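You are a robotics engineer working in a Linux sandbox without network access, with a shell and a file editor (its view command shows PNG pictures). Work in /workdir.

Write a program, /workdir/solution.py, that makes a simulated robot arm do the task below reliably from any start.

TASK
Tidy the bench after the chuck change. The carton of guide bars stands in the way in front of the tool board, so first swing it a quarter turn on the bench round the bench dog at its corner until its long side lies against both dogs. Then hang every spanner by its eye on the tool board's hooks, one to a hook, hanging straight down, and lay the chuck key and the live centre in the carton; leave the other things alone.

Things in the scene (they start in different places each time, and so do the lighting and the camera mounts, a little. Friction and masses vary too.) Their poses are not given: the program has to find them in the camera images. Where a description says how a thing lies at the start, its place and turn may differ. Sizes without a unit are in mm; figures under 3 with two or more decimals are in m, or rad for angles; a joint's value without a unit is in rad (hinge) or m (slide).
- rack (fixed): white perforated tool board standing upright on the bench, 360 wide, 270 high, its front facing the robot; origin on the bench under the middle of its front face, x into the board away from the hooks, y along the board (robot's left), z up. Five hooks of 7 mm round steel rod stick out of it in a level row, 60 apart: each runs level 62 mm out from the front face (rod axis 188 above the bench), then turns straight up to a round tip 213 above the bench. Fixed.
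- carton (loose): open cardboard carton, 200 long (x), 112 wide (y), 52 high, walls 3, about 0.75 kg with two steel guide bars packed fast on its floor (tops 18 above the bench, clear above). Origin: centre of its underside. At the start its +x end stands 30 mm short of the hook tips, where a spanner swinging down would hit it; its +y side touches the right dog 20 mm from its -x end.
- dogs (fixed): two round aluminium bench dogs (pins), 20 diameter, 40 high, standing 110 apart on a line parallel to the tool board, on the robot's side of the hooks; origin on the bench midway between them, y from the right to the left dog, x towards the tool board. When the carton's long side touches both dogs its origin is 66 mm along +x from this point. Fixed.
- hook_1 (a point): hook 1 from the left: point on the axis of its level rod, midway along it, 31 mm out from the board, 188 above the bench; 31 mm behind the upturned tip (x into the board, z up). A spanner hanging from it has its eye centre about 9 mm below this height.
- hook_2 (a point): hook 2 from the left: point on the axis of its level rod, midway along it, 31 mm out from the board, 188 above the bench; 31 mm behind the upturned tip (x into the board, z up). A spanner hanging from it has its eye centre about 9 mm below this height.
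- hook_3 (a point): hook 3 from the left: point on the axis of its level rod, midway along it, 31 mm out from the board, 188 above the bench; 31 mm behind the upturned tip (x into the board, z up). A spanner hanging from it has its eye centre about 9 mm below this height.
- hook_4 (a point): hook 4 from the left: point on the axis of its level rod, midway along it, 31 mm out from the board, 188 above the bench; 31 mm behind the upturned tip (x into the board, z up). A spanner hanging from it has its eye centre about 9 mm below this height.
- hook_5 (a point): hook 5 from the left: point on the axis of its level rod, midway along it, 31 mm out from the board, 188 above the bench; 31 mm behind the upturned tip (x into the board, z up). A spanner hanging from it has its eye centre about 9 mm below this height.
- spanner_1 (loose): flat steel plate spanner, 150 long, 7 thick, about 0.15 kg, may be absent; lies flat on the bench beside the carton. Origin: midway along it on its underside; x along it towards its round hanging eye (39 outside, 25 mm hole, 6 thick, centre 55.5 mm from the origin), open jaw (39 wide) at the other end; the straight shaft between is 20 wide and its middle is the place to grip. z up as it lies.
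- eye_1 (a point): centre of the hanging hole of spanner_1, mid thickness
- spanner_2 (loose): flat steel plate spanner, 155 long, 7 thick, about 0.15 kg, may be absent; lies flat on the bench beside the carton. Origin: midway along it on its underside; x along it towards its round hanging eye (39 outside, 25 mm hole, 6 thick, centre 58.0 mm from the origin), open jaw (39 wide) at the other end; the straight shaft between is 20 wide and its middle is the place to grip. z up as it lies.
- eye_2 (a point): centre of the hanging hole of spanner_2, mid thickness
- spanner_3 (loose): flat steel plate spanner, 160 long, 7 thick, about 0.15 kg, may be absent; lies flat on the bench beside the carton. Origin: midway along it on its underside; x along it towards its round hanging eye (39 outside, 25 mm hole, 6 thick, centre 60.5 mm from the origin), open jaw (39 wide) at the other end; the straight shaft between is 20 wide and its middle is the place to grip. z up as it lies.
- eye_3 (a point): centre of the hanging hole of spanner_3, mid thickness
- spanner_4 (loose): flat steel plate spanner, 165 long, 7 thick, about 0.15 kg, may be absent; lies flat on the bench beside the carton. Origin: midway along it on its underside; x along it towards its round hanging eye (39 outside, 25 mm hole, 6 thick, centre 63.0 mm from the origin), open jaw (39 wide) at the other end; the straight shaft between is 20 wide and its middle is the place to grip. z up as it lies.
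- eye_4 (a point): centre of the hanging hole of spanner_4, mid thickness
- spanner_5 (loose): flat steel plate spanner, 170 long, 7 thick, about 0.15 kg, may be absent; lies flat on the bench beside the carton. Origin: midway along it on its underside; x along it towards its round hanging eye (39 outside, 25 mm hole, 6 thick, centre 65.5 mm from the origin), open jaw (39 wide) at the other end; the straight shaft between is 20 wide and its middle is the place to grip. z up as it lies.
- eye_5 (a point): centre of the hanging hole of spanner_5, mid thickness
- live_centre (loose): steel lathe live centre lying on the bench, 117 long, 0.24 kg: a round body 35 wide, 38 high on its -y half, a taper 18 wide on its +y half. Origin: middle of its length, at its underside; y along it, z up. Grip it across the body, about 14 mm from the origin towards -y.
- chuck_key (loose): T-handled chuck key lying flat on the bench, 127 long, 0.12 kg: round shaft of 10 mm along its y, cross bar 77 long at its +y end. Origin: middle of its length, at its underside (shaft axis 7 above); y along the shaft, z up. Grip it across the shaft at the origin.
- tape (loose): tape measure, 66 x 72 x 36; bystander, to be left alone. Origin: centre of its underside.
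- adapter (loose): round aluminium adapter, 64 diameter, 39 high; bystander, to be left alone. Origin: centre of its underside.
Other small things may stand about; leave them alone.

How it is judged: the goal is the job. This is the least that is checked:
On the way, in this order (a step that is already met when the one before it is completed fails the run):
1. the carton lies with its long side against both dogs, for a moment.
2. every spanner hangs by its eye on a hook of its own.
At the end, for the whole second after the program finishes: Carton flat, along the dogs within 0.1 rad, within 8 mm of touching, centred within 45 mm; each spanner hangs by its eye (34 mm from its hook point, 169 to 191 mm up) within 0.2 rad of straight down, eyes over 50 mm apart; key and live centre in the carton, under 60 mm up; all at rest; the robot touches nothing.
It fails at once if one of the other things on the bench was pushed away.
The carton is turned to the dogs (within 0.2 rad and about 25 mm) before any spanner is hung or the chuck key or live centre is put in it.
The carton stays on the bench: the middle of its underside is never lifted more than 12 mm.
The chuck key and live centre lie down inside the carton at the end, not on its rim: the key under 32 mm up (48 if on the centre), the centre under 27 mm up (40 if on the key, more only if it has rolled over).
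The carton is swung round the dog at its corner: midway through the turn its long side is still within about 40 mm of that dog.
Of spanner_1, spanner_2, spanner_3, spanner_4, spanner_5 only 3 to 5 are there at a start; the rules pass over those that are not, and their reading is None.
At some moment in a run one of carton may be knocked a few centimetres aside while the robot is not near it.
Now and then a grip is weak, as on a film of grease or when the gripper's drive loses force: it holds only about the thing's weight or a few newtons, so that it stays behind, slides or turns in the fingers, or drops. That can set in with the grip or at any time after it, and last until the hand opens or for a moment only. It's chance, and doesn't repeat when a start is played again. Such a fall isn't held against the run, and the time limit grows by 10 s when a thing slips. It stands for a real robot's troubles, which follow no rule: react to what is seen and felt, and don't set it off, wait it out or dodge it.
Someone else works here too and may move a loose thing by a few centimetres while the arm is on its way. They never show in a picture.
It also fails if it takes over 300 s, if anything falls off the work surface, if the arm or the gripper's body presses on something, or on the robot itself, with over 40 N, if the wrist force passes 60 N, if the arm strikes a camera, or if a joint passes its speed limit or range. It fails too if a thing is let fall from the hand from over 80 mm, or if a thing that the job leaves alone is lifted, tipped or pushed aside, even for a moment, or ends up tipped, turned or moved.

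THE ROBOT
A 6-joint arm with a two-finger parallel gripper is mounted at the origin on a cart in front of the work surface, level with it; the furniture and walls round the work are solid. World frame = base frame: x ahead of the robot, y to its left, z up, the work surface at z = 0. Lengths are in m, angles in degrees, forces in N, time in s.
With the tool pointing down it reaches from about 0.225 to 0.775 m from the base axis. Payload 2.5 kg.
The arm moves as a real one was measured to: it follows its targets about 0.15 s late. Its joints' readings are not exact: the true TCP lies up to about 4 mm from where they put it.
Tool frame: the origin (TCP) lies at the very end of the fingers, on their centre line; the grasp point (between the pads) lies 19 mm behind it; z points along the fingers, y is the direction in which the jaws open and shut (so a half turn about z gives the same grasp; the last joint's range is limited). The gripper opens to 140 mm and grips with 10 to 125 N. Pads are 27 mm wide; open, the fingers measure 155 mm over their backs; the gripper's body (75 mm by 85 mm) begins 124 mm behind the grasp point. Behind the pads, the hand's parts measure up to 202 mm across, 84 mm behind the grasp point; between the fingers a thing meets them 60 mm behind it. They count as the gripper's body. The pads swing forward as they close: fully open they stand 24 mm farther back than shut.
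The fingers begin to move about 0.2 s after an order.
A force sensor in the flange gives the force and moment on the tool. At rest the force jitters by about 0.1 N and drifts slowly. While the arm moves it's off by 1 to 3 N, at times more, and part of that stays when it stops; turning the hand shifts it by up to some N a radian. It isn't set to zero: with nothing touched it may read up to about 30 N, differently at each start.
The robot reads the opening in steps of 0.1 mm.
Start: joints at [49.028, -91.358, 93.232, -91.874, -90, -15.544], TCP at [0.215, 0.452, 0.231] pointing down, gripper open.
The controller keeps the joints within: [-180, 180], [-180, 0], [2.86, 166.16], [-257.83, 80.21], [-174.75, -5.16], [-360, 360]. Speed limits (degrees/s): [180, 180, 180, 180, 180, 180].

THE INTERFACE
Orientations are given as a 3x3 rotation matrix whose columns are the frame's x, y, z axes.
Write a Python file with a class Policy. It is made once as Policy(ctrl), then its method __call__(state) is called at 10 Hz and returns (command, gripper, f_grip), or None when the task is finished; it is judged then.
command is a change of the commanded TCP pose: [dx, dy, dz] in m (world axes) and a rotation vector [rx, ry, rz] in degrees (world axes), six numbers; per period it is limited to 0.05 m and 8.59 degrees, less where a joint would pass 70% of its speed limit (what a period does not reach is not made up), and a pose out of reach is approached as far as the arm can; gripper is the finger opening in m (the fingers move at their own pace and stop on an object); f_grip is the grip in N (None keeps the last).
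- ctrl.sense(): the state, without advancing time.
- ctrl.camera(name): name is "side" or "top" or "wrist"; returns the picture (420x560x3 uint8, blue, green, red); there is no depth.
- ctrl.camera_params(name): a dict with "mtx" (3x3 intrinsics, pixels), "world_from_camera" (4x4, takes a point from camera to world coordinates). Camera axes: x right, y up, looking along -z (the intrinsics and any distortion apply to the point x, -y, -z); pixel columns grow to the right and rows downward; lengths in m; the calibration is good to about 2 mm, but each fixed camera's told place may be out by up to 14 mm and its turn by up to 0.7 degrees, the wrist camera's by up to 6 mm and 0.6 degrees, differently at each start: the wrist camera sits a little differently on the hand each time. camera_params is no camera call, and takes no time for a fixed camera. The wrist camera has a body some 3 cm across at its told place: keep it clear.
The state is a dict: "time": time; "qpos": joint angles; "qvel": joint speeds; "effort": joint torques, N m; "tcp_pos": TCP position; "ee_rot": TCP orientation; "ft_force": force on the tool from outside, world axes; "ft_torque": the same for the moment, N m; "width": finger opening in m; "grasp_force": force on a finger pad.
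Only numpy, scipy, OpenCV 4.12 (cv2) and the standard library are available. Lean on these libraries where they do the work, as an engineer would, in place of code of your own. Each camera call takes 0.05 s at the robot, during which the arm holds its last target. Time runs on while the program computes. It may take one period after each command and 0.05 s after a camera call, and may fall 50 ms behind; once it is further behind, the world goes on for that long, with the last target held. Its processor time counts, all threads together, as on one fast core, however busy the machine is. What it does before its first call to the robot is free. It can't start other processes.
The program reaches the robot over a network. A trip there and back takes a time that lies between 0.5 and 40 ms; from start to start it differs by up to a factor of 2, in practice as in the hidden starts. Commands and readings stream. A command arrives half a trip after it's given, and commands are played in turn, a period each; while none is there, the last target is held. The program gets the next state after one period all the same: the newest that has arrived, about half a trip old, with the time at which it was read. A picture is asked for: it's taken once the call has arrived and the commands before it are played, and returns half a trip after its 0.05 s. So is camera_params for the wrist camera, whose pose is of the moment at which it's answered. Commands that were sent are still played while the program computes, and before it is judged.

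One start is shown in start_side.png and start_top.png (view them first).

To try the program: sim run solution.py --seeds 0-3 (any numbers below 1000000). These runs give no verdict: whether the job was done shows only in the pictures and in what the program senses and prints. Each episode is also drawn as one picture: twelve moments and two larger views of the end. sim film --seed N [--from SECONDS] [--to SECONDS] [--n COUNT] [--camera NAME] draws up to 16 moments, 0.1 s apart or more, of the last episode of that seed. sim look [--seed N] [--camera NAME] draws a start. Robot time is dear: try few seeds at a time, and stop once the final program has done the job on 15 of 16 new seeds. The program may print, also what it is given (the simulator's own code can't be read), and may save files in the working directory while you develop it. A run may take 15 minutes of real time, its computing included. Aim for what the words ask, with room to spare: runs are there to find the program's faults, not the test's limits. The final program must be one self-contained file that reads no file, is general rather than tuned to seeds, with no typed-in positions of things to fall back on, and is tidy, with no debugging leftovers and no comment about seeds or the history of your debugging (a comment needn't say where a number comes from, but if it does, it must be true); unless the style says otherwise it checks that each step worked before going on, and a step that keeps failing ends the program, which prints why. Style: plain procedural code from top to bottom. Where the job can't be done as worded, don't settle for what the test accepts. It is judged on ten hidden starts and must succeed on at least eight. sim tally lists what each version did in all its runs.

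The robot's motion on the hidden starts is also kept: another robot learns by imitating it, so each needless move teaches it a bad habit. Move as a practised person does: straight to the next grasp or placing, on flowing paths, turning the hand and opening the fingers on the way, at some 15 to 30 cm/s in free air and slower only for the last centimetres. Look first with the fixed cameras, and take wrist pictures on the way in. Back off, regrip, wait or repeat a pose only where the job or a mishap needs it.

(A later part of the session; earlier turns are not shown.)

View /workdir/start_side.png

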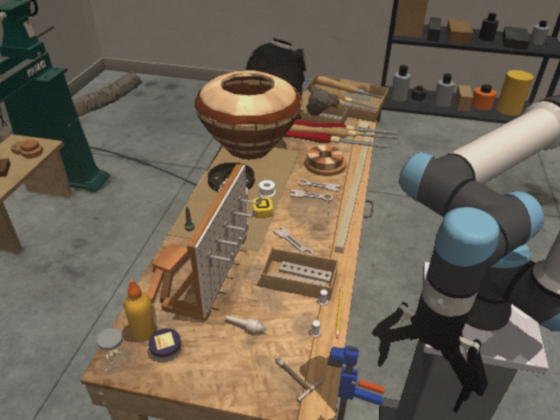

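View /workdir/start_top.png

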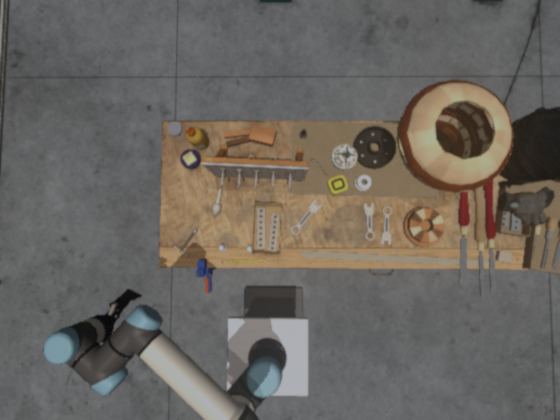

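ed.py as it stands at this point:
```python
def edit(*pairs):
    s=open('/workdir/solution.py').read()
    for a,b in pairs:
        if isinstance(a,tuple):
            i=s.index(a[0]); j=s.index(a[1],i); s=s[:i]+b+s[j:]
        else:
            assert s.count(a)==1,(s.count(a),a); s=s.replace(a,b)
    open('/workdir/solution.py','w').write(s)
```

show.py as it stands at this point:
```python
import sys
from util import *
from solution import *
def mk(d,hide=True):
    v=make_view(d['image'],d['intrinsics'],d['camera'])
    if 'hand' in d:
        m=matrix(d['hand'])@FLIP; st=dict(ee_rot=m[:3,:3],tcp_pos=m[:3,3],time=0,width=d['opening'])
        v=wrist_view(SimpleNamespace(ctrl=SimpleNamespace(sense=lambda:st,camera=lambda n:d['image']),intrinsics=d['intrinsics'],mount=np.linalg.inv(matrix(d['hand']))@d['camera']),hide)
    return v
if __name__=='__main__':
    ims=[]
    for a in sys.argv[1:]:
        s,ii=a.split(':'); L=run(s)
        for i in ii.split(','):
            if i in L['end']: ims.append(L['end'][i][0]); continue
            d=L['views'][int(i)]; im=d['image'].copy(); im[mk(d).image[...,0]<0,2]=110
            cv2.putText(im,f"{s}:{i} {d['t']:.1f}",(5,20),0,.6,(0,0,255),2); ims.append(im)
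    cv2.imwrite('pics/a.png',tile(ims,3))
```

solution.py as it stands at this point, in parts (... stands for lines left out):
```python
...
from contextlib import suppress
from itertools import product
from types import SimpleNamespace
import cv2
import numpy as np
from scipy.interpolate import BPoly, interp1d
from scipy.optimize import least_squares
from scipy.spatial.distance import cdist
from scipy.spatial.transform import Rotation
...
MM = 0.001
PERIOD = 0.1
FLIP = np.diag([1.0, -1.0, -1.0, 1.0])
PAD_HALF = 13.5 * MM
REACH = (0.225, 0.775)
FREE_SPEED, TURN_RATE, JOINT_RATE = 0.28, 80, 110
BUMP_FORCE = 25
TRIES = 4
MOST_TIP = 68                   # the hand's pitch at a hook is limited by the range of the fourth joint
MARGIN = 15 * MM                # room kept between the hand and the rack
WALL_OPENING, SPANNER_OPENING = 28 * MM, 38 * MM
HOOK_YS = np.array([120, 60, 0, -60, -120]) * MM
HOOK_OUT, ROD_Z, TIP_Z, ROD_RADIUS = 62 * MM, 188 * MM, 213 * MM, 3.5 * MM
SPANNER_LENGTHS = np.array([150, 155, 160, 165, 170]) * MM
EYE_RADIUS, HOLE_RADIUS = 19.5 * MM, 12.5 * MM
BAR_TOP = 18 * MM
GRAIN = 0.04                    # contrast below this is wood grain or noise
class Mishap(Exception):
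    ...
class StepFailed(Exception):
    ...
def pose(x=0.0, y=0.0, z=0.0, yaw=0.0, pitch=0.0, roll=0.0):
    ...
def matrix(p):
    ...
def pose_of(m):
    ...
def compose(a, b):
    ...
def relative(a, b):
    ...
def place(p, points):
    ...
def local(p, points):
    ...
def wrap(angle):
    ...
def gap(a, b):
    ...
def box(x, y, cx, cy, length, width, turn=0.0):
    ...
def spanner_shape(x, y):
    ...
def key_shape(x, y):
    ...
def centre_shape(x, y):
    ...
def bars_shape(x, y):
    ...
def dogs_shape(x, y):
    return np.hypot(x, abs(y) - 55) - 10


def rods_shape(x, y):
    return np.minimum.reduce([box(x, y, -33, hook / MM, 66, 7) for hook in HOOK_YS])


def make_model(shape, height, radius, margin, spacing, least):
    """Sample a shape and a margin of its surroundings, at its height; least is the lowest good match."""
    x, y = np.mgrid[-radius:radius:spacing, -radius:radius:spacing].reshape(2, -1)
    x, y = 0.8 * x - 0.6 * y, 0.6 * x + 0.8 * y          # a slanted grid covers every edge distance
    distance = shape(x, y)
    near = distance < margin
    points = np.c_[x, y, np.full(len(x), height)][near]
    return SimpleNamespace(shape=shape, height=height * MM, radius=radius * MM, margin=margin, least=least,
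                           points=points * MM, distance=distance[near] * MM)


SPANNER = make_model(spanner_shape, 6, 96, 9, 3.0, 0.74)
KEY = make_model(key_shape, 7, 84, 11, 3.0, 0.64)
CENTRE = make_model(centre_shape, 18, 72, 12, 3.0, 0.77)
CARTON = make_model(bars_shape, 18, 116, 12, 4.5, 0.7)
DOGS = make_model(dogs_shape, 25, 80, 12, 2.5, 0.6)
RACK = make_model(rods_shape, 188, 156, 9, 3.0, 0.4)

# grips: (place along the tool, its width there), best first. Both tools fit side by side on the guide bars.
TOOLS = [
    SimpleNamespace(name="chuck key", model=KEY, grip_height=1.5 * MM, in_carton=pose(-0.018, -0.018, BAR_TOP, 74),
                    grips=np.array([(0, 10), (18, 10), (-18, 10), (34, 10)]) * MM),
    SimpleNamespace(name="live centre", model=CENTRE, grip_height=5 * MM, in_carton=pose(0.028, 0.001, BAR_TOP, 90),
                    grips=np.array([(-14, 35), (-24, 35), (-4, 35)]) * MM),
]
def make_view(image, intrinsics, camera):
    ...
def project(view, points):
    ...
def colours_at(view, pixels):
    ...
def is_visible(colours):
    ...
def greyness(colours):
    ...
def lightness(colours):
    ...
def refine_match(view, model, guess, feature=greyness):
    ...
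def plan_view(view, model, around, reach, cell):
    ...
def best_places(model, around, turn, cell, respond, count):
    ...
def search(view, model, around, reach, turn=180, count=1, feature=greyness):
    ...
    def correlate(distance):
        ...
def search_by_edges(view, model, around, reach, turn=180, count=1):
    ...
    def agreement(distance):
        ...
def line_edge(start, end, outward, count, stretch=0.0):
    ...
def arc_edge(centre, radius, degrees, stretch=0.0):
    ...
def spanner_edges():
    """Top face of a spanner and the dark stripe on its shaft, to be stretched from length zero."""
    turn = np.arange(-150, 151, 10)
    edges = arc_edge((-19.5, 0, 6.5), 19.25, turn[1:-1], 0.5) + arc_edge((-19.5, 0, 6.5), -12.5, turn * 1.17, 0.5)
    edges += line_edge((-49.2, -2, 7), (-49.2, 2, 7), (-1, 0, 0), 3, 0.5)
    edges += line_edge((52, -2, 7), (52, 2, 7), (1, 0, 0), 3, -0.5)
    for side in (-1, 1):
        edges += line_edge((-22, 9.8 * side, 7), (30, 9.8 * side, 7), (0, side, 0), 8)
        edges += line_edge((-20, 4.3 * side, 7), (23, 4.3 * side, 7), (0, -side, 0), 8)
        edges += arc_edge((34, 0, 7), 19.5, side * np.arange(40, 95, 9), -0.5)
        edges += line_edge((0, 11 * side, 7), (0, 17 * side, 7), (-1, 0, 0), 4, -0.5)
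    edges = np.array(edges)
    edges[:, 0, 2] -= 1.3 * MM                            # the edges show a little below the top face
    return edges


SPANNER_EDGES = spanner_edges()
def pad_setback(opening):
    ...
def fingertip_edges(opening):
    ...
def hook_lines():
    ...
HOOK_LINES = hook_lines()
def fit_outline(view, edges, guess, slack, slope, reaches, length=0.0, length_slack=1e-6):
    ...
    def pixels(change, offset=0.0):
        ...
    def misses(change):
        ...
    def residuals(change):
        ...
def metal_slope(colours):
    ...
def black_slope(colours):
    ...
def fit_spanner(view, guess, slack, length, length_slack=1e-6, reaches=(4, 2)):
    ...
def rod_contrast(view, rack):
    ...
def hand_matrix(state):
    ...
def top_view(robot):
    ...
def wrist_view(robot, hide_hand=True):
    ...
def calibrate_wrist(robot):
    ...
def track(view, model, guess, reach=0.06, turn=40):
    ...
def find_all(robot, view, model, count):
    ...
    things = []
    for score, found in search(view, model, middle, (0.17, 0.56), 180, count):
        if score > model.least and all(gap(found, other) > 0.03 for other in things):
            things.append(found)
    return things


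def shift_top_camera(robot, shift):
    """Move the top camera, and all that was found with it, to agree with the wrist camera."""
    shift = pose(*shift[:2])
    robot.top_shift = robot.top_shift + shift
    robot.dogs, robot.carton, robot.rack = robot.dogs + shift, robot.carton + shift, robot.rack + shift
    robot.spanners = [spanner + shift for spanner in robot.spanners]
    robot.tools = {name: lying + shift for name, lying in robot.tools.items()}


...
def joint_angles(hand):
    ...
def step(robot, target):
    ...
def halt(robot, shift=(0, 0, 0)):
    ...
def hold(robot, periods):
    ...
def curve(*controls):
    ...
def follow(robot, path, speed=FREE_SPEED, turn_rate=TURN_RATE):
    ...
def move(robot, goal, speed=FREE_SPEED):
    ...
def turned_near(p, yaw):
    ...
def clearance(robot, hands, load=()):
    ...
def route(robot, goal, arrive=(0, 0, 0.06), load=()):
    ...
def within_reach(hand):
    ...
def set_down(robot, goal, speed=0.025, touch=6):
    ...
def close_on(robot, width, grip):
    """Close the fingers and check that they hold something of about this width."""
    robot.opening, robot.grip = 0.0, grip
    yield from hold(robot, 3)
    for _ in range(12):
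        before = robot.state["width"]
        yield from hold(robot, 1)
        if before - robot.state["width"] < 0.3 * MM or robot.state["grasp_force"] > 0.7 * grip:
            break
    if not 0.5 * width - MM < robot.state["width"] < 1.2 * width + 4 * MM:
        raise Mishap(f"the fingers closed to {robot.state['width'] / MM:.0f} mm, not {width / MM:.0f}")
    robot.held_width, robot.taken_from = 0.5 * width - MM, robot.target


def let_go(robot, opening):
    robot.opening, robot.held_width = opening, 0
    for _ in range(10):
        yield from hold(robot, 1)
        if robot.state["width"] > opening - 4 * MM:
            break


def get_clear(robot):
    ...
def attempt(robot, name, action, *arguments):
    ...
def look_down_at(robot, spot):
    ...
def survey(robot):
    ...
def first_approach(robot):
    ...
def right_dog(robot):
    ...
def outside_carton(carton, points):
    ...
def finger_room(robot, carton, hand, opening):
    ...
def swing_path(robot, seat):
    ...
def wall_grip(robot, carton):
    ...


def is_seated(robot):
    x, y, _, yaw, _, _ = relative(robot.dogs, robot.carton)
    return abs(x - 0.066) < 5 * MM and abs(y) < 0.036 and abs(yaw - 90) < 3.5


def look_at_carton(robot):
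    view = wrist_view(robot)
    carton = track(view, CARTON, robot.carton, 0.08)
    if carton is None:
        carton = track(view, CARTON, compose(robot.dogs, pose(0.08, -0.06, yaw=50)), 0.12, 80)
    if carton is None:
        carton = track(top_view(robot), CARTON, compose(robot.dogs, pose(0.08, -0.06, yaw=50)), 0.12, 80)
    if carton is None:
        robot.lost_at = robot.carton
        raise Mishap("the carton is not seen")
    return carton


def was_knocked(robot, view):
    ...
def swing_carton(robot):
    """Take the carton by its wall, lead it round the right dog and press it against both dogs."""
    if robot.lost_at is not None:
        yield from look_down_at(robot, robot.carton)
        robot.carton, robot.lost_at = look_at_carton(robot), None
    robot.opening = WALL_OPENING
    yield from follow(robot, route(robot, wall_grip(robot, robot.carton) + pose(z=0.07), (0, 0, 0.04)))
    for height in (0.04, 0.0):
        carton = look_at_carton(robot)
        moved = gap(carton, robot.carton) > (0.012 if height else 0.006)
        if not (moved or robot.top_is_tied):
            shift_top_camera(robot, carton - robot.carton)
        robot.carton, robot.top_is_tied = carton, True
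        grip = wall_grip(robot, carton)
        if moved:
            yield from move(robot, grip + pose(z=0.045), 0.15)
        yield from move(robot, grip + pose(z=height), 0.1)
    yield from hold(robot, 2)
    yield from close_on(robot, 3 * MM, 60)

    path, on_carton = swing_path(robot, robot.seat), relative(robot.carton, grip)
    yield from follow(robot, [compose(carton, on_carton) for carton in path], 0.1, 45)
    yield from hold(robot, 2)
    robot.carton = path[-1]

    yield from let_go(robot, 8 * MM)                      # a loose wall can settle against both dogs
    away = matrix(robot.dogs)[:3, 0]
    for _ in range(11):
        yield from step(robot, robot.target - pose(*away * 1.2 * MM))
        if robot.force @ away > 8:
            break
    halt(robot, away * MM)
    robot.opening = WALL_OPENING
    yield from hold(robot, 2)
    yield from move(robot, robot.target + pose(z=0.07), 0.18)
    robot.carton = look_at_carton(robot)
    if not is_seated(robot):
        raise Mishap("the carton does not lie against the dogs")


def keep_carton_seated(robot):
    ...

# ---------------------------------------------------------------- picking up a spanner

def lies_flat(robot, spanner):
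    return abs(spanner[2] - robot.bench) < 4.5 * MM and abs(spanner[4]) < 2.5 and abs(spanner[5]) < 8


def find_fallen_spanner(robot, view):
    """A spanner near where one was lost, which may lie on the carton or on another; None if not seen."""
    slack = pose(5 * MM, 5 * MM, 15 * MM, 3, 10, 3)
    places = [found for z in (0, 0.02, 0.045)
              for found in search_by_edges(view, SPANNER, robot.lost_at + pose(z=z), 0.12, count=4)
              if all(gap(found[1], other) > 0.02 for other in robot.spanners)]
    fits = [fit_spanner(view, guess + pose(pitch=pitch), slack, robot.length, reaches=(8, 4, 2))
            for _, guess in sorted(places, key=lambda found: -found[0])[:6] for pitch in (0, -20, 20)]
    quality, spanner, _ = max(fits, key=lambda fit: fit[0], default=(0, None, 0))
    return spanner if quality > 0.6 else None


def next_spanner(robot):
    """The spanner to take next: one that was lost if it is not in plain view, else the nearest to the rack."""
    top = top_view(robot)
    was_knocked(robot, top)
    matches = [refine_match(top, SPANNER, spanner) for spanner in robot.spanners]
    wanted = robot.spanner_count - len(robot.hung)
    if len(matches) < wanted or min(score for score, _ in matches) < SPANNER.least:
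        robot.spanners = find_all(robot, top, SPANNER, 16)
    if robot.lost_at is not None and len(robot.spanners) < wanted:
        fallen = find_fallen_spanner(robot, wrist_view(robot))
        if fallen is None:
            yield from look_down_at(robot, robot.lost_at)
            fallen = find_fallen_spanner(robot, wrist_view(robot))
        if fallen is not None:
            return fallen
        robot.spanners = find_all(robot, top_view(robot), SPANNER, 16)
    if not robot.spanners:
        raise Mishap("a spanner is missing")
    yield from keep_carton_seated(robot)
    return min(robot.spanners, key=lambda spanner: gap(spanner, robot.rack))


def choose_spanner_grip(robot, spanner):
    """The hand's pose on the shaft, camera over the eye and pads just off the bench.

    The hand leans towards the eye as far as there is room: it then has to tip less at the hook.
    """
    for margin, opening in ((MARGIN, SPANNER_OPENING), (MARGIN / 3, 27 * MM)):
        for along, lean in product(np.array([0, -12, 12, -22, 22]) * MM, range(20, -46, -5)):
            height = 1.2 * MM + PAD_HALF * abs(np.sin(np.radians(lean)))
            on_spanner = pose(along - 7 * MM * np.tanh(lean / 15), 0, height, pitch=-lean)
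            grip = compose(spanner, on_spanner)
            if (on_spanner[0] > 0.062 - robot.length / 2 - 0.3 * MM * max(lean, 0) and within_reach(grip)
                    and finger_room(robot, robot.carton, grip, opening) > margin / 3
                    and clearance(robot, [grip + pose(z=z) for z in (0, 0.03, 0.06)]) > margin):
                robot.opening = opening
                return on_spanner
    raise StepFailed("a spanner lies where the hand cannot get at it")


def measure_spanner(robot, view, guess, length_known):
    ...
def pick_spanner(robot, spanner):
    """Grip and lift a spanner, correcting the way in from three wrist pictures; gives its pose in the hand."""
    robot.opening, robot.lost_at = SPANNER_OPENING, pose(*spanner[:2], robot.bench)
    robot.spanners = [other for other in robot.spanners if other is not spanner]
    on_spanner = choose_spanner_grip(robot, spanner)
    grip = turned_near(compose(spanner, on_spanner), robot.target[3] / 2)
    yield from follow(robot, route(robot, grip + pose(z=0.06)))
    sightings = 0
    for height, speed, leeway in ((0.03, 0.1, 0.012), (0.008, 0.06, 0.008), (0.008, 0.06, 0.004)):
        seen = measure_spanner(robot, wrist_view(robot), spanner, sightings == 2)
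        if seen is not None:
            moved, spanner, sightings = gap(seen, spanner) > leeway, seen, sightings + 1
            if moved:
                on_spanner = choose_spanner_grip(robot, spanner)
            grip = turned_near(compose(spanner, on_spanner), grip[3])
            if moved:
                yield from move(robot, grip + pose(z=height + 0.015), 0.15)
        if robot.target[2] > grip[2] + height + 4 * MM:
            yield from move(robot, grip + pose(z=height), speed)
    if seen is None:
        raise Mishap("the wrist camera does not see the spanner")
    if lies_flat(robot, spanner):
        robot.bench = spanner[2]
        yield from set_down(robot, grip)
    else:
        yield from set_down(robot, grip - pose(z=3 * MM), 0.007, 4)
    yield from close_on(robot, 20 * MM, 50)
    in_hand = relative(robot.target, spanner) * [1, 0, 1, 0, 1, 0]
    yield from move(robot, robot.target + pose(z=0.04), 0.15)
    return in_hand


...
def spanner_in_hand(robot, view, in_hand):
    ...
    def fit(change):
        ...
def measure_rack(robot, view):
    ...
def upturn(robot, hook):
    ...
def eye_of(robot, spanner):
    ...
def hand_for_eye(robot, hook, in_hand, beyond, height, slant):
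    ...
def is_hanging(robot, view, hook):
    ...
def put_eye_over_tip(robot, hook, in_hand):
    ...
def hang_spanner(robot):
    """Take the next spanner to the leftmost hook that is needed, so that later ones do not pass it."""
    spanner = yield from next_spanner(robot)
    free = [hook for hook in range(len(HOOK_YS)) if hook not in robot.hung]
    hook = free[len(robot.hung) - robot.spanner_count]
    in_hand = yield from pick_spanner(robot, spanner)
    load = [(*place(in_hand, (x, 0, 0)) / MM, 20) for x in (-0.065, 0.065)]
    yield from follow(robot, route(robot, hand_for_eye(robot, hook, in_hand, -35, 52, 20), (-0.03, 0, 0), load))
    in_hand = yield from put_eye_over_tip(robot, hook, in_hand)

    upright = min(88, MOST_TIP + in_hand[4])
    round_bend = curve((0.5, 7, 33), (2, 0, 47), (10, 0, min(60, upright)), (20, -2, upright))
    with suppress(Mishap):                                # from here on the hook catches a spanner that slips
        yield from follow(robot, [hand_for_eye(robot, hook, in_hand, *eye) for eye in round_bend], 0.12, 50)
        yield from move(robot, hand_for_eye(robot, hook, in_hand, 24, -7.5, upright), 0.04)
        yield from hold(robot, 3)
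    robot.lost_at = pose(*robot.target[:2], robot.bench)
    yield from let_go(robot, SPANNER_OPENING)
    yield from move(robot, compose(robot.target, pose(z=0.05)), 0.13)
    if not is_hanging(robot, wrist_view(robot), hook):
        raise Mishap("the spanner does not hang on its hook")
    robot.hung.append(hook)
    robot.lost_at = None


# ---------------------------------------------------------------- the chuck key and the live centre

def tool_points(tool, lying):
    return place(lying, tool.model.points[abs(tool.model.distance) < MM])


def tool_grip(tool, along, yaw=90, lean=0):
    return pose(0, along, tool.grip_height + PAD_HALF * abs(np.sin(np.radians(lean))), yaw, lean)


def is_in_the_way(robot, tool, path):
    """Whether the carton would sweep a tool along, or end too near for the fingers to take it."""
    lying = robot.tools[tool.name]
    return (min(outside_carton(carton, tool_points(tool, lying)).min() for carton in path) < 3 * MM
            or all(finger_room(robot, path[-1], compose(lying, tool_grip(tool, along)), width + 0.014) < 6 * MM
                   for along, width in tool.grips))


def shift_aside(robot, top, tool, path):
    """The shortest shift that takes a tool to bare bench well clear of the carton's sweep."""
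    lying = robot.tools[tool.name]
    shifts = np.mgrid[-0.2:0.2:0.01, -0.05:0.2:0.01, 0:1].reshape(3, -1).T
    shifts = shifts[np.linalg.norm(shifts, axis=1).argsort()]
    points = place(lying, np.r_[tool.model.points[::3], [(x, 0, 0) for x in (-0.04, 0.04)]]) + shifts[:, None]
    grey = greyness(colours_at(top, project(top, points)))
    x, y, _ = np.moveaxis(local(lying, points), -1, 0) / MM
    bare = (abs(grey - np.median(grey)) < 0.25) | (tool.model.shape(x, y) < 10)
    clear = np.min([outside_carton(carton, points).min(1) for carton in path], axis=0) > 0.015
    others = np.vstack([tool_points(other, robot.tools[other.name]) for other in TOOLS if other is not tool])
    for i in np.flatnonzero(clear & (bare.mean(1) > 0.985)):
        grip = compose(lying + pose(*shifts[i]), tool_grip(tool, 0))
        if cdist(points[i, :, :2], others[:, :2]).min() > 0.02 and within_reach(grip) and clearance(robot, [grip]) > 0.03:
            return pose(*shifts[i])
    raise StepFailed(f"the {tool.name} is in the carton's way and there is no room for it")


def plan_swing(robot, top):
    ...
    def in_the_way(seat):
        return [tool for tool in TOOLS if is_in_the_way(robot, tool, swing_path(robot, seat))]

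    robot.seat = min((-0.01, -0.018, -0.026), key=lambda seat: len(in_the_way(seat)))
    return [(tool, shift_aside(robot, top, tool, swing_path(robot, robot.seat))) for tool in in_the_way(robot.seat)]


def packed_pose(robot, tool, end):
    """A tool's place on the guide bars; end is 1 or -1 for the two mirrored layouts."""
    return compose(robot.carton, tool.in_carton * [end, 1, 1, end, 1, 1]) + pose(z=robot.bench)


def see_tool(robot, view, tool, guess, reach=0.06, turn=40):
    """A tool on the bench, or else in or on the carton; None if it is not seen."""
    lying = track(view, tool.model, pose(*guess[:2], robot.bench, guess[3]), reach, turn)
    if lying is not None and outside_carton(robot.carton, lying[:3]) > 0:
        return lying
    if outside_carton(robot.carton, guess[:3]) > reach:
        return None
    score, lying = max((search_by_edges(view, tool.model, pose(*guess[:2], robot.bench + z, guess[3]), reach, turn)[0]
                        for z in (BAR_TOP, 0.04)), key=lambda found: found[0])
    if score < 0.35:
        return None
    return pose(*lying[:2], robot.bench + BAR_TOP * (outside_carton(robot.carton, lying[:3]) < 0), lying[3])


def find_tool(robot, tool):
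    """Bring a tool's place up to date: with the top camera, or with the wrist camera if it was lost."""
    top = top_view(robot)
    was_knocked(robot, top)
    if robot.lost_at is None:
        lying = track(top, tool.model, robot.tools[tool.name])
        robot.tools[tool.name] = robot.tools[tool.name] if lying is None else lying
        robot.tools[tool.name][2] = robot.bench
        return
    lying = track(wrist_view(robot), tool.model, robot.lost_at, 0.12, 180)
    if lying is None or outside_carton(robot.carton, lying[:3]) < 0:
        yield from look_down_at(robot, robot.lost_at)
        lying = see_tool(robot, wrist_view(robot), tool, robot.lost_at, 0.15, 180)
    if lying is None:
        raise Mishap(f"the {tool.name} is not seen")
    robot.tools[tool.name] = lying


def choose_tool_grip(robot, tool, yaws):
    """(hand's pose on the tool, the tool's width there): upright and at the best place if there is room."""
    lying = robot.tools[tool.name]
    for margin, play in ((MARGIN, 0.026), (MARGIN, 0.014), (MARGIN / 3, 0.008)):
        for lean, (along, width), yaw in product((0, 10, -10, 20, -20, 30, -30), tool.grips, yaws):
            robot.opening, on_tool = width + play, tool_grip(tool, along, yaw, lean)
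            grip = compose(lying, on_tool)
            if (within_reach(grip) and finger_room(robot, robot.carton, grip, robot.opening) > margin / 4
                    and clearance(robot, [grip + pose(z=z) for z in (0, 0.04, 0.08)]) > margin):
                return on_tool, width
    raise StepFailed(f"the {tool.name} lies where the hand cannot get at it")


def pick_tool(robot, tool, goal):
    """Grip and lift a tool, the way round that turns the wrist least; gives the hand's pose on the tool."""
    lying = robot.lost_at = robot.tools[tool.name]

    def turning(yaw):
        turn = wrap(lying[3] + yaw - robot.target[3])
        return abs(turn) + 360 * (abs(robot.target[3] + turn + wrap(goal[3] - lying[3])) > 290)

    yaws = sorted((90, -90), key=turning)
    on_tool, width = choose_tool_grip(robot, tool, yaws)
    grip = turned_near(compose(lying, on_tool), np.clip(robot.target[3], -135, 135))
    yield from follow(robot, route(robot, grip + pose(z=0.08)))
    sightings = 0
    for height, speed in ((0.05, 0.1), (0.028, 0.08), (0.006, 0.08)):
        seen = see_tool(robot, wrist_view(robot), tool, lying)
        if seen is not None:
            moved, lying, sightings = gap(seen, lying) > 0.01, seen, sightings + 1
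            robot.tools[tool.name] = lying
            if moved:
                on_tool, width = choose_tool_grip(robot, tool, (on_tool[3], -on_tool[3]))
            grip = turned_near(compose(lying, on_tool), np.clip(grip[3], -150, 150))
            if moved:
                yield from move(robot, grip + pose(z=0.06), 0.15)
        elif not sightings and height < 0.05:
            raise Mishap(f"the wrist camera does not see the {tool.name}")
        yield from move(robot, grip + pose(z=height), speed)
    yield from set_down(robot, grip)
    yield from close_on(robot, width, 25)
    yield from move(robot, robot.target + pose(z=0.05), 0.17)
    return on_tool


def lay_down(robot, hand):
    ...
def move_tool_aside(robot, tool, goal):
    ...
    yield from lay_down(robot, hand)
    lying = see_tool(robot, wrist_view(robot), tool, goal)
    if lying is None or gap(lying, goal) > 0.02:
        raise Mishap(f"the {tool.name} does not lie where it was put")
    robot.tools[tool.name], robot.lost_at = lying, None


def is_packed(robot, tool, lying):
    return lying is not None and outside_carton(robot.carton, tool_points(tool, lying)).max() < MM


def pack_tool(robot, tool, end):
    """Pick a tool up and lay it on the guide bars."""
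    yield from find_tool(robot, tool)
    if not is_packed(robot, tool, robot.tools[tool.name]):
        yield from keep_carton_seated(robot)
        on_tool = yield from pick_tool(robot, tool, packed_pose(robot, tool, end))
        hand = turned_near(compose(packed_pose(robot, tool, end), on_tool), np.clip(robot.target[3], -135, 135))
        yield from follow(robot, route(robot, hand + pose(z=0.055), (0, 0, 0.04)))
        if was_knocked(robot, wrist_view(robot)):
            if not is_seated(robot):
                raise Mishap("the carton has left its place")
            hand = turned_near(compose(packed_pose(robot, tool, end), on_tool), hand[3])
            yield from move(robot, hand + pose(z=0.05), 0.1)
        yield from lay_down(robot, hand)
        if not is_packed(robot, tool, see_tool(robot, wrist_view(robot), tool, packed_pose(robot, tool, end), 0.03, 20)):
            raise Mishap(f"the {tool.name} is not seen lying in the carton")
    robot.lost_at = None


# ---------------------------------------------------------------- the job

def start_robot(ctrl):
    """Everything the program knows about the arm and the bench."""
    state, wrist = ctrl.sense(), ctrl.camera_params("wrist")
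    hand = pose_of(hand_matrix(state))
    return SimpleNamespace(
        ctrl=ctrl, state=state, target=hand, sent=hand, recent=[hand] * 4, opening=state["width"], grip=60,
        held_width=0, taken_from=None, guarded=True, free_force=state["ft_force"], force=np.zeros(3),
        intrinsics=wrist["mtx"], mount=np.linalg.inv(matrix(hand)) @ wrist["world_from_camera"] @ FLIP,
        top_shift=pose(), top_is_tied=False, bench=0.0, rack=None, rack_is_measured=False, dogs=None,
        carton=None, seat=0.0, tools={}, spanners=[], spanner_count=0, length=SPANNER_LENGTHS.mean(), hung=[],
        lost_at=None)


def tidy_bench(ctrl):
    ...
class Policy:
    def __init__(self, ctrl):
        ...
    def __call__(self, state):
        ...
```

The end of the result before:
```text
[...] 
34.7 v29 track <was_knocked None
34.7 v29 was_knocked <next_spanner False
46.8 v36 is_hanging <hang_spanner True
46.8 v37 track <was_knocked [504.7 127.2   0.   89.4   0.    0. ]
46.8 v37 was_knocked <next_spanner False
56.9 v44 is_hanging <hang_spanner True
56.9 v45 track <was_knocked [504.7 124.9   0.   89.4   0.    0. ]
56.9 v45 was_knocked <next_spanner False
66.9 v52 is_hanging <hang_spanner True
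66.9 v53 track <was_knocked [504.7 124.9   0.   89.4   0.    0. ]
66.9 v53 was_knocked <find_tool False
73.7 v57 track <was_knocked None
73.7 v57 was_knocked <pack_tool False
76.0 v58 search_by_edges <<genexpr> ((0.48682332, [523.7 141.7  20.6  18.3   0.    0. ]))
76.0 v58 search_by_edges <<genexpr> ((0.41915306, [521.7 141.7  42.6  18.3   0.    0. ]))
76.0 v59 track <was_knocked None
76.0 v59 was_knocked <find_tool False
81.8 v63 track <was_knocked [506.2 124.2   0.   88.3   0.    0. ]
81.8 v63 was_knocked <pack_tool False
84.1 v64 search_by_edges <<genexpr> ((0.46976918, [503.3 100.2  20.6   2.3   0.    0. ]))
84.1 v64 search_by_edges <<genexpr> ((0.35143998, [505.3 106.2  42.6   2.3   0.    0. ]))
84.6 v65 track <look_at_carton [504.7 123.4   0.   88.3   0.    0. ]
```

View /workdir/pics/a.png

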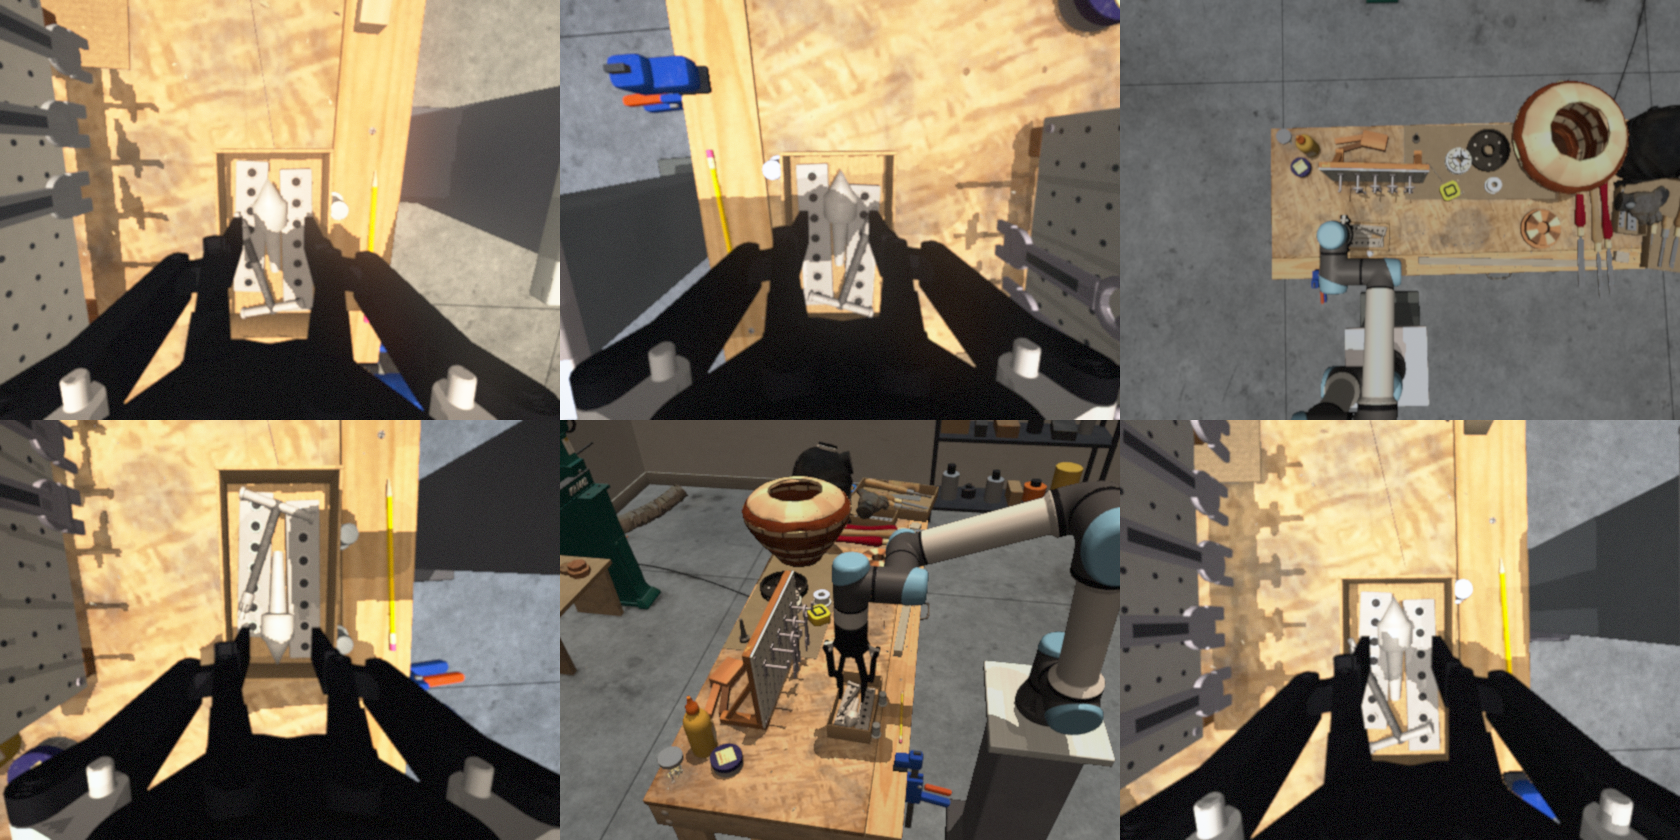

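```bash
cd /workdir; python3 - <<'E'
from ed import edit
edit(("-= 1.3 * MM ","-= 0.8 * MM "),("height = 1.2 * MM + PAD_HALF","height = 1.0 * MM + PAD_HALF"),
("spacing, least):","spacing, least, blind=0):"),
('least is the lowest good match."""','least is the lowest good match.\n\n    A strip of half-width `blind` along the x axis is left out, for things that get covered there.\n    """'),
("    near = distance < margin\n","    near = (distance < margin) & (abs(y) >= blind)\n"),
("12, 4.5, 0.7)","9, 3.5, 0.65, blind=16)"),
(("    robot.opening, robot.grip = 0.0, grip","    if not 0.5 * width"),'''    robot.opening, robot.grip, robot.guarded = 0.0, grip, False
    yield from hold(robot, 3)
    for _ in range(12):
        before = robot.state["width"]
        yield from hold(robot, 1)
        if before - robot.state["width"] < 0.3 * MM or robot.state["grasp_force"] > 0.7 * grip:
            break
'''),
("def let_go(",'''def lift(robot, height):
    """Raise a load straight up; the closing fingertips may have pressed on the bench until now."""
    yield from move(robot, robot.target + pose(z=height), 0.15)
    robot.guarded = True


def carry(robot, path, speed=FREE_SPEED, turn_rate=TURN_RATE):
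    """Follow a path with a load, and break off if the grip goes weak and stays so."""
    forces = [robot.grip] * 3
    for command in follow(robot, path, speed, turn_rate):
        yield command
        forces = forces[1:] + [robot.ctrl.sense()["grasp_force"]]
        if max(forces) < 0.35 * robot.grip and gap(robot.target, path[-1]) > 0.04:
            raise Mishap("the grip has gone weak")


def let_go('''),
("    yield from move(robot, robot.target + pose(z=0.04), 0.15)\n    return in_hand","    yield from lift(robot, 0.04)\n    return in_hand"),
("    yield from move(robot, robot.target + pose(z=0.05), 0.17)","    yield from lift(robot, 0.045)"),
("    yield from close_on(robot, 3 * MM, 60)\n","    yield from close_on(robot, 3 * MM, 60)\n    robot.guarded = True\n"),
("follow(robot, [compose(carton, on_carton)","carry(robot, [compose(carton, on_carton)"),
("follow(robot, route(robot, hand_for_eye","carry(robot, route(robot, hand_for_eye"),
("follow(robot, route(robot, hand + pose(z=0.055)","carry(robot, route(robot, hand + pose(z=0.055)"),
(("def find_fallen_spanner","def choose_spanner_grip"),'''def room_from_spanners(spanners, points):
    """Least distance of some points from the spanners, seen from above."""
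    return min((spanner_shape(*local(spanner, points).T[:2] / MM).min() * MM for spanner in spanners), default=1)


def fingertips(hand, opening):
    return place(hand, list(product((-PAD_HALF, 0, PAD_HALF), (-opening / 2 - 8 * MM, opening / 2 + 8 * MM), [0])))


def find_fallen_spanner(robot, view):
    """The spanner that was lost, which may lie on the carton or on another; None if it is not seen."""
    def best_fit(places, pitches):
        fits = [fit_spanner(view, guess + pose(pitch=pitch), pose(5 * MM, 5 * MM, 15 * MM, 3, 10, 3), robot.length,
                            reaches=(8, 8, 4, 2)) for _, guess in places for pitch in pitches]
        fits = [(quality, spanner) for quality, spanner, _ in fits if quality > 0.6 and is_new(robot, spanner)]
        return max(fits, key=lambda fit: fit[0])[1] if fits else None

    spanner = best_fit(search(view, SPANNER, robot.lost_at, 0.13, count=5), [0])
    if spanner is None:
        places = [found for z in (0, 0.022, 0.048)
                  for found in search_by_edges(view, SPANNER, robot.lost_at + pose(z=z), 0.13, count=4)]
        spanner = best_fit(places, (0, -22, 22))
    return spanner


def is_new(robot, spanner):
    return all(gap(spanner, other) > 0.02 or abs(wrap(spanner[3] - other[3])) > 15 for other in robot.spanners)


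def next_spanner(robot):
    """The spanner to take next: one that was lost, else the nearest to the rack."""
    top = top_view(robot)
    was_knocked(robot, top)
    if robot.lost_at is not None:
        for spanner in find_all(robot, top, SPANNER, 16):
            outline = outline_of(SPANNER, spanner)
            if room_from_spanners(robot.spanners, outline) > 0 and outside_carton(robot.carton, outline).min() > 0:
                return spanner
        spanner = find_fallen_spanner(robot, wrist_view(robot)) if robot.target[2] < 0.13 else None
        if spanner is None:
            yield from look_down_at(robot, robot.lost_at)
            spanner = find_fallen_spanner(robot, wrist_view(robot))
        if spanner is not None:
            return spanner
        top = top_view(robot)
    scores = [refine_match(top, SPANNER, spanner)[0] for spanner in robot.spanners]
    if robot.lost_at is not None or min(scores, default=0) < SPANNER.least:
        robot.spanners = find_all(robot, top, SPANNER, 16) or robot.spanners
    if not robot.spanners:
        raise Mishap("a spanner is missing")
    yield from keep_carton_seated(robot)
    return min(robot.spanners, key=lambda spanner: gap(spanner, robot.rack))


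'''),
("                    and finger_room(robot, robot.carton, grip, opening) > margin / 3\n",
 "                    and finger_room(robot, robot.carton, grip, opening) > margin / 3\n                    and (margin < MARGIN or room_from_spanners(robot.spanners, fingertips(grip, opening)) > 4 * MM)\n"),
("(0.008, 0.06, 0.008), (0.008, 0.06, 0.004)","(0.009, 0.06, 0.008), (0.009, 0.06, 0.004)"),
("    if lies_flat(robot, spanner):\n        robot.bench","    if lies_flat(robot, spanner) and room_from_spanners(robot.spanners, fingertips(grip, robot.opening)) > 3 * MM:\n        robot.bench"),
(("def tool_points","def tool_grip"),""),
("def shift_top_camera",'''def outline_of(model, lying):
    return place(lying, model.points[abs(model.distance) < MM])


def shift_top_camera'''),
(("def packed_pose","def choose_tool_grip"),'''def packed_pose(robot, tool, end):
    """A tool's place in the carton; end is 1 or -1 for the two mirrored layouts."""
    return compose(robot.carton, tool.in_carton * [end, 1, 1, end, 1, 1]) + pose(z=robot.bench + robot.pile)


def metal_on_rim(robot, view):
    """The points of the carton's rim across which something of steel lies."""
    x, y = np.mgrid[-0.0985:0.099:0.001, -0.0545:0.055:0.001].reshape(2, -1)
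    rim = place(robot.carton, np.c_[x, y, 0 * x + 0.052 + robot.bench][(abs(x) > 0.098) | (abs(y) > 0.054)])
    rim = rim[dogs_shape(*local(robot.dogs, rim).T[:2] / MM) > 14]
    bars = place(robot.carton, CARTON.points[CARTON.distance < -3 * MM])
    on_rim, on_bars = (colours_at(view, project(view, points[None]))[0] for points in (rim, bars))
    if not is_visible(on_rim).any() or not is_visible(on_bars).any():
        return rim[:0]
    card, steel = (np.median(greyness(colours[is_visible(colours)])) for colours in (on_rim, on_bars))
    covered = is_visible(on_rim) & (greyness(on_rim) > 0.25 * card + 0.75 * steel)
    return rim[covered & (covered.sum() > 4)]


def see_tool(robot, view, tool, guess, reach=0.06, turn=40):
    """A tool that lies on the bench near a guess; None if it is not seen."""
    lying = track(view, tool.model, pose(*guess[:2], robot.bench, guess[3]), reach, turn)
    if lying is None or outside_carton(robot.carton, outline_of(tool.model, lying)).min() < -5 * MM:
        return None
    return lying


def find_lost_tool(robot, tool):
    """Look for a tool after a mishap and note where it lies; False if it has come to lie inside the carton."""
    lying = see_tool(robot, wrist_view(robot), tool, robot.lost_at, 0.12, 180)
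    if lying is None:
        lying = see_tool(robot, top_view(robot), tool, robot.lost_at, 0.2, 180)
    if lying is None:
        yield from look_down_at(robot, robot.lost_at)
        view = wrist_view(robot)
        lying = see_tool(robot, view, tool, robot.lost_at, 0.16, 180)
    if lying is None:
        was_knocked(robot, view)
        rim = metal_on_rim(robot, view)
        around = robot.carton + pose(z=0.035 if len(rim) else BAR_TOP)
        places = [found for score, found in search_by_edges(view, tool.model, around, (0.09, 0.13), count=8)
                  if score > 0.3 and (not len(rim) or cdist(outline_of(tool.model, found)[:, :2], rim[:, :2]).min() < 4 * MM)]
        if not places or outside_carton(robot.carton, robot.lost_at[:3]) > 0.1:
            raise Mishap(f"the {tool.name} is not seen")
        if not len(rim):
            return False
        lying = places[0]
        lying[2] = robot.bench + (0.024 if outside_carton(robot.carton, lying[:3]) < 0 else 0.01)
    robot.tools[tool.name] = lying
    return True


'''),
("        elif not sightings and height < 0.05:","        elif not sightings and height < 0.05 and lying[2] < robot.bench + 5 * MM:"),
(("def is_packed","# ---------------------------------------------------------------- the job"),'''def pack_tool(robot, tool, end):
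    """Pick a tool up and lay it on the guide bars."""
    if robot.lost_at is None:
        top = top_view(robot)
        was_knocked(robot, top)
        known = robot.tools[tool.name]
        seen = see_tool(robot, top, tool, known)
        robot.tools[tool.name] = pose(*known[:2], robot.bench, known[3]) if seen is None else seen
    elif not (yield from find_lost_tool(robot, tool)):
        robot.lost_at, robot.pile = None, 0.014           # the next tool may have to lie on this one
        return
    yield from keep_carton_seated(robot)
    on_tool = yield from pick_tool(robot, tool, packed_pose(robot, tool, end))

    hand = turned_near(compose(packed_pose(robot, tool, end), on_tool), np.clip(robot.target[3], -135, 135))
    yield from carry(robot, route(robot, hand + pose(z=0.055), (0, 0, 0.04)))
    if was_knocked(robot, wrist_view(robot)):
        if not is_seated(robot):
            raise Mishap("the carton has left its place")
        hand = turned_near(compose(packed_pose(robot, tool, end), on_tool), hand[3])
        yield from move(robot, hand + pose(z=0.05), 0.1)
    yield from lay_down(robot, hand)
    if len(metal_on_rim(robot, wrist_view(robot))):
        raise Mishap(f"the {tool.name} lies on the carton's rim")
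    robot.lost_at = None


'''),
("        lost_at=None)","        lost_at=None, pile=0.0)"),
("tool_points(tool, lying)).min()","outline_of(tool.model, lying)).min()"),("tool_points(other, robot","outline_of(other.model, robot"))
E
cat > t6.py <<'E'
from show import *
for s in map(int,sys.argv[1:]):
    R=run(s)
    for i,d in enumerate(R['views']):
        if d['by'] in('pack_tool','look_at_carton','next_spanner','find_tool'):
            v=mk(d); sc,p=refine_match(v,CARTON,d['carton']); q=track(v,CARTON,d['carton']+pose(.03,-.03,0,5),.08)
            r=SimpleNamespace(carton=d['carton'],dogs=d['dogs'],bench=.002)
            print(s,i,d['kind'][:3],d['by'],'%.2f'%sc,((p-d['carton'])*[1e3,1e3,0,1,0,0])[[0,1,3]].round(1),None if q is None else ((q-d['carton'])*[1e3,1e3,0,1,0,0])[[0,1,3]].round(1),len(metal_on_rim(r,v)) if d['by']=='pack_tool' else '')
E
python3 t6.py 1 4 5 6
```

```text
1 8 wri look_at_carton 0.94 [2.3 5.2 0. ] [ 2.   5.3 -0.2] 
1 9 wri look_at_carton 0.95 [ 0.7 -0.8  0.6] [ 1.3 -0.2  0.4] 
1 10 wri look_at_carton 0.94 [-3.  -0.8  0. ] [-3.  -0.5  0.4] 
1 11 top next_spanner 0.39 [ 0.8 -0.8 -0.6] None 
1 15 top next_spanner 0.95 [0. 0. 0.] [ 0.2 -0.8 -0.2] 
1 16 wri next_spanner 0.78 [-0.7 -1.5  3.3] [ 1.3 -3.8  0.4] 
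1 24 top next_spanner 0.62 [ 0.   1.5 -0.6] None 
1 32 top next_spanner 0.90 [ 0.   0.8 -0.6] [-0.5  1.  -0.7] 
1 40 top find_tool 0.94 [ 0. -6.  0.] [ 0.5 -6.  -0.2] 
1 44 wri pack_tool 0.94 [ 0.7 -6.   0. ] [ 0.  -6.  -0.6] 5
1 45 wri pack_tool 0.93 [ 0.7 -7.5  0. ] [ 0.5 -7.  -0.2] 0
1 46 top find_tool 0.36 [ -1.5 -11.3   2.8] None 
1 50 wri pack_tool 0.88 [ 0.8 -7.5  0. ] [ 1.2 -7.  -0.7] 17
1 51 wri pack_tool 0.86 [ 0.7 -8.3  0. ] [ 0.5 -7.  -0.2] 0
1 52 wri look_at_carton 0.91 [ 1.5 -6.8 -1.1] [ 2.  -6.8 -1.3] 
4 4 wri look_at_carton 0.96 [4.5 5.2 0.6] [4.5 5.3 0.4] 
4 5 wri look_at_carton 0.97 [-0.8 -0.8  0. ] [ 0.   0.  -0.6] 
4 6 wri look_at_carton 0.96 [-6.8  0.   0.6] [-6.8  0.   1. ] 
4 7 top next_spanner 0.41 [ 3.8 -1.5 -0.6] None 
4 15 top next_spanner 0.67 [ 3.  -1.5 -0.6] [ 3.5 -1.3 -0.2] 
4 23 top next_spanner 0.69 [ 2.2 -0.8 -1.7] [ 2.  -1.8 -1.8] 
4 31 top next_spanner 0.80 [ 3.8  0.  -0.6] [ 3.5 -1.  -0.7] 
4 39 top find_tool 0.95 [ 3.  -0.8 -0.6] [ 2.7 -1.3 -0.2] 
4 43 wri pack_tool 0.68 [2.3 2.3 1.1] [ 3.  24.5  2.8] 0
4 44 wri pack_tool 0.96 [0.8 0.  0.6] [ 0.5 -0.5  0.4] 0
4 45 top find_tool 0.44 [ 12.7  -3.8 -10. ] None 
4 49 wri pack_tool 0.45 [0.  2.3 2.2] None 37
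4 50 wri pack_tool 0.75 [0.7 1.5 1.1] [1.2 1.5 1.5] 0
4 51 wri look_at_carton 0.94 [1.5 0.  1.1] [ 2.  -0.3  1.5] 
4 52 top look_at_carton 0.62 [  1.5 -34.5   1.1] None 
5 5 wri look_at_carton 0.97 [2.2 1.5 0.6] [3.  1.5 0.4] 
5 6 wri look_at_carton 0.97 [0.8 0.  0.6] [0.  0.  0.6] 
5 7 wri look_at_carton 0.96 [-5.2  0.   1.1] [-5.2 -0.3  1. ] 
5 8 top next_spanner 0.41 [ 3.  -1.5 -0.6] None 
5 16 top next_spanner 0.66 [ 2.2  0.8 -1.7] [ 2.8  0.3 -1.3] 
5 24 top next_spanner 0.43 [18.7  4.5  7.2] [ 69.3 -18.    3.3] 
5 25 wri look_at_carton 0.96 [-1.5  1.5 -0.6] [-1.2  1.7 -0.2] 
5 26 wri look_at_carton 0.97 [0. 0. 0.] [0.  0.  0.6] 
5 27 wri look_at_carton 0.89 [-6.8  0.  -1.1] [-6.8 -0.3 -1.3] 
5 35 top find_tool 0.95 [ 2.2 -4.5  0. ] [ 2.8 -4.5  0.4] 
5 39 wri pack_tool 0.61 [ 3.  -1.5  2.2] None 7
5 40 wri pack_tool 0.97 [ 0.8 -3.   1.1] [ 0.5 -3.   0.4] 0
5 41 top find_tool 0.41 [ 12.7  -5.3 -11.1] None 
5 45 wri pack_tool 0.96 [ 0.  -4.5  0.6] [-0.5 -4.5  0.4] 34
5 46 wri pack_tool 0.95 [ 0.  -5.3  0.6] [ 0.5 -5.3  0.4] 0
5 47 wri look_at_carton 0.95 [ 0.  -5.3  0.6] [ 0.5 -5.3  0.4] 
5 48 top look_at_carton 0.74 [  2.2 -12.8   1.7] [  2.8 -13.    1.7] 
6 5 wri look_at_carton 0.97 [-1.5 -1.5  0. ] [-1.5 -1.5 -0.6] 
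6 6 wri look_at_carton 0.97 [ 0.  -0.8  0.6] [0.  0.  0.6] 
6 7 wri look_at_carton 0.97 [-3.  -0.8  0. ] [-3.5 -1.  -0.2] 
6 8 top next_spanner 0.42 [0.7 0.  0.6] None 
6 16 top next_spanner 0.67 [ 0.  42.   2.2] [ 1.3 42.   1.5] 
6 20 top next_spanner 0.93 [ 0. 42.  0.] [ 1.2 42.8  1. ] 
6 21 wri next_spanner 0.00 [-42.  -42.  -31.1] None 
6 29 top next_spanner 0.67 [1.5 4.5 1.7] [2.  3.5 1.7] 
6 37 top next_spanner 0.89 [1.5 3.  1.1] [1.2 3.2 1. ] 
6 45 top next_spanner 0.94 [1.5 0.8 1.1] [1.2 1.  1. ] 
6 53 top find_tool 0.94 [1.5 1.5 1.1] [1.2 1.  1. ] 
6 57 wri pack_tool 0.81 [0.7 4.5 0. ] [ 1.   4.5 -0.2] 48
6 58 wri pack_tool 0.97 [1.5 1.5 0.6] [1.2 1.3 0.4] 0
6 59 top find_tool 0.53 [  2.3 -24.    2.2] None 
6 63 wri pack_tool 0.70 [ 2.3 -0.8  0. ] [ 2.  -0.5  0.4] 148
6 64 wri pack_tool 0.84 [ 3.8 -3.  -1.7] [ 3.5 -3.5 -1.3] 0
6 65 wri look_at_carton 0.95 [2.3 0.  0. ] [ 2.  -0.   0.4]
```

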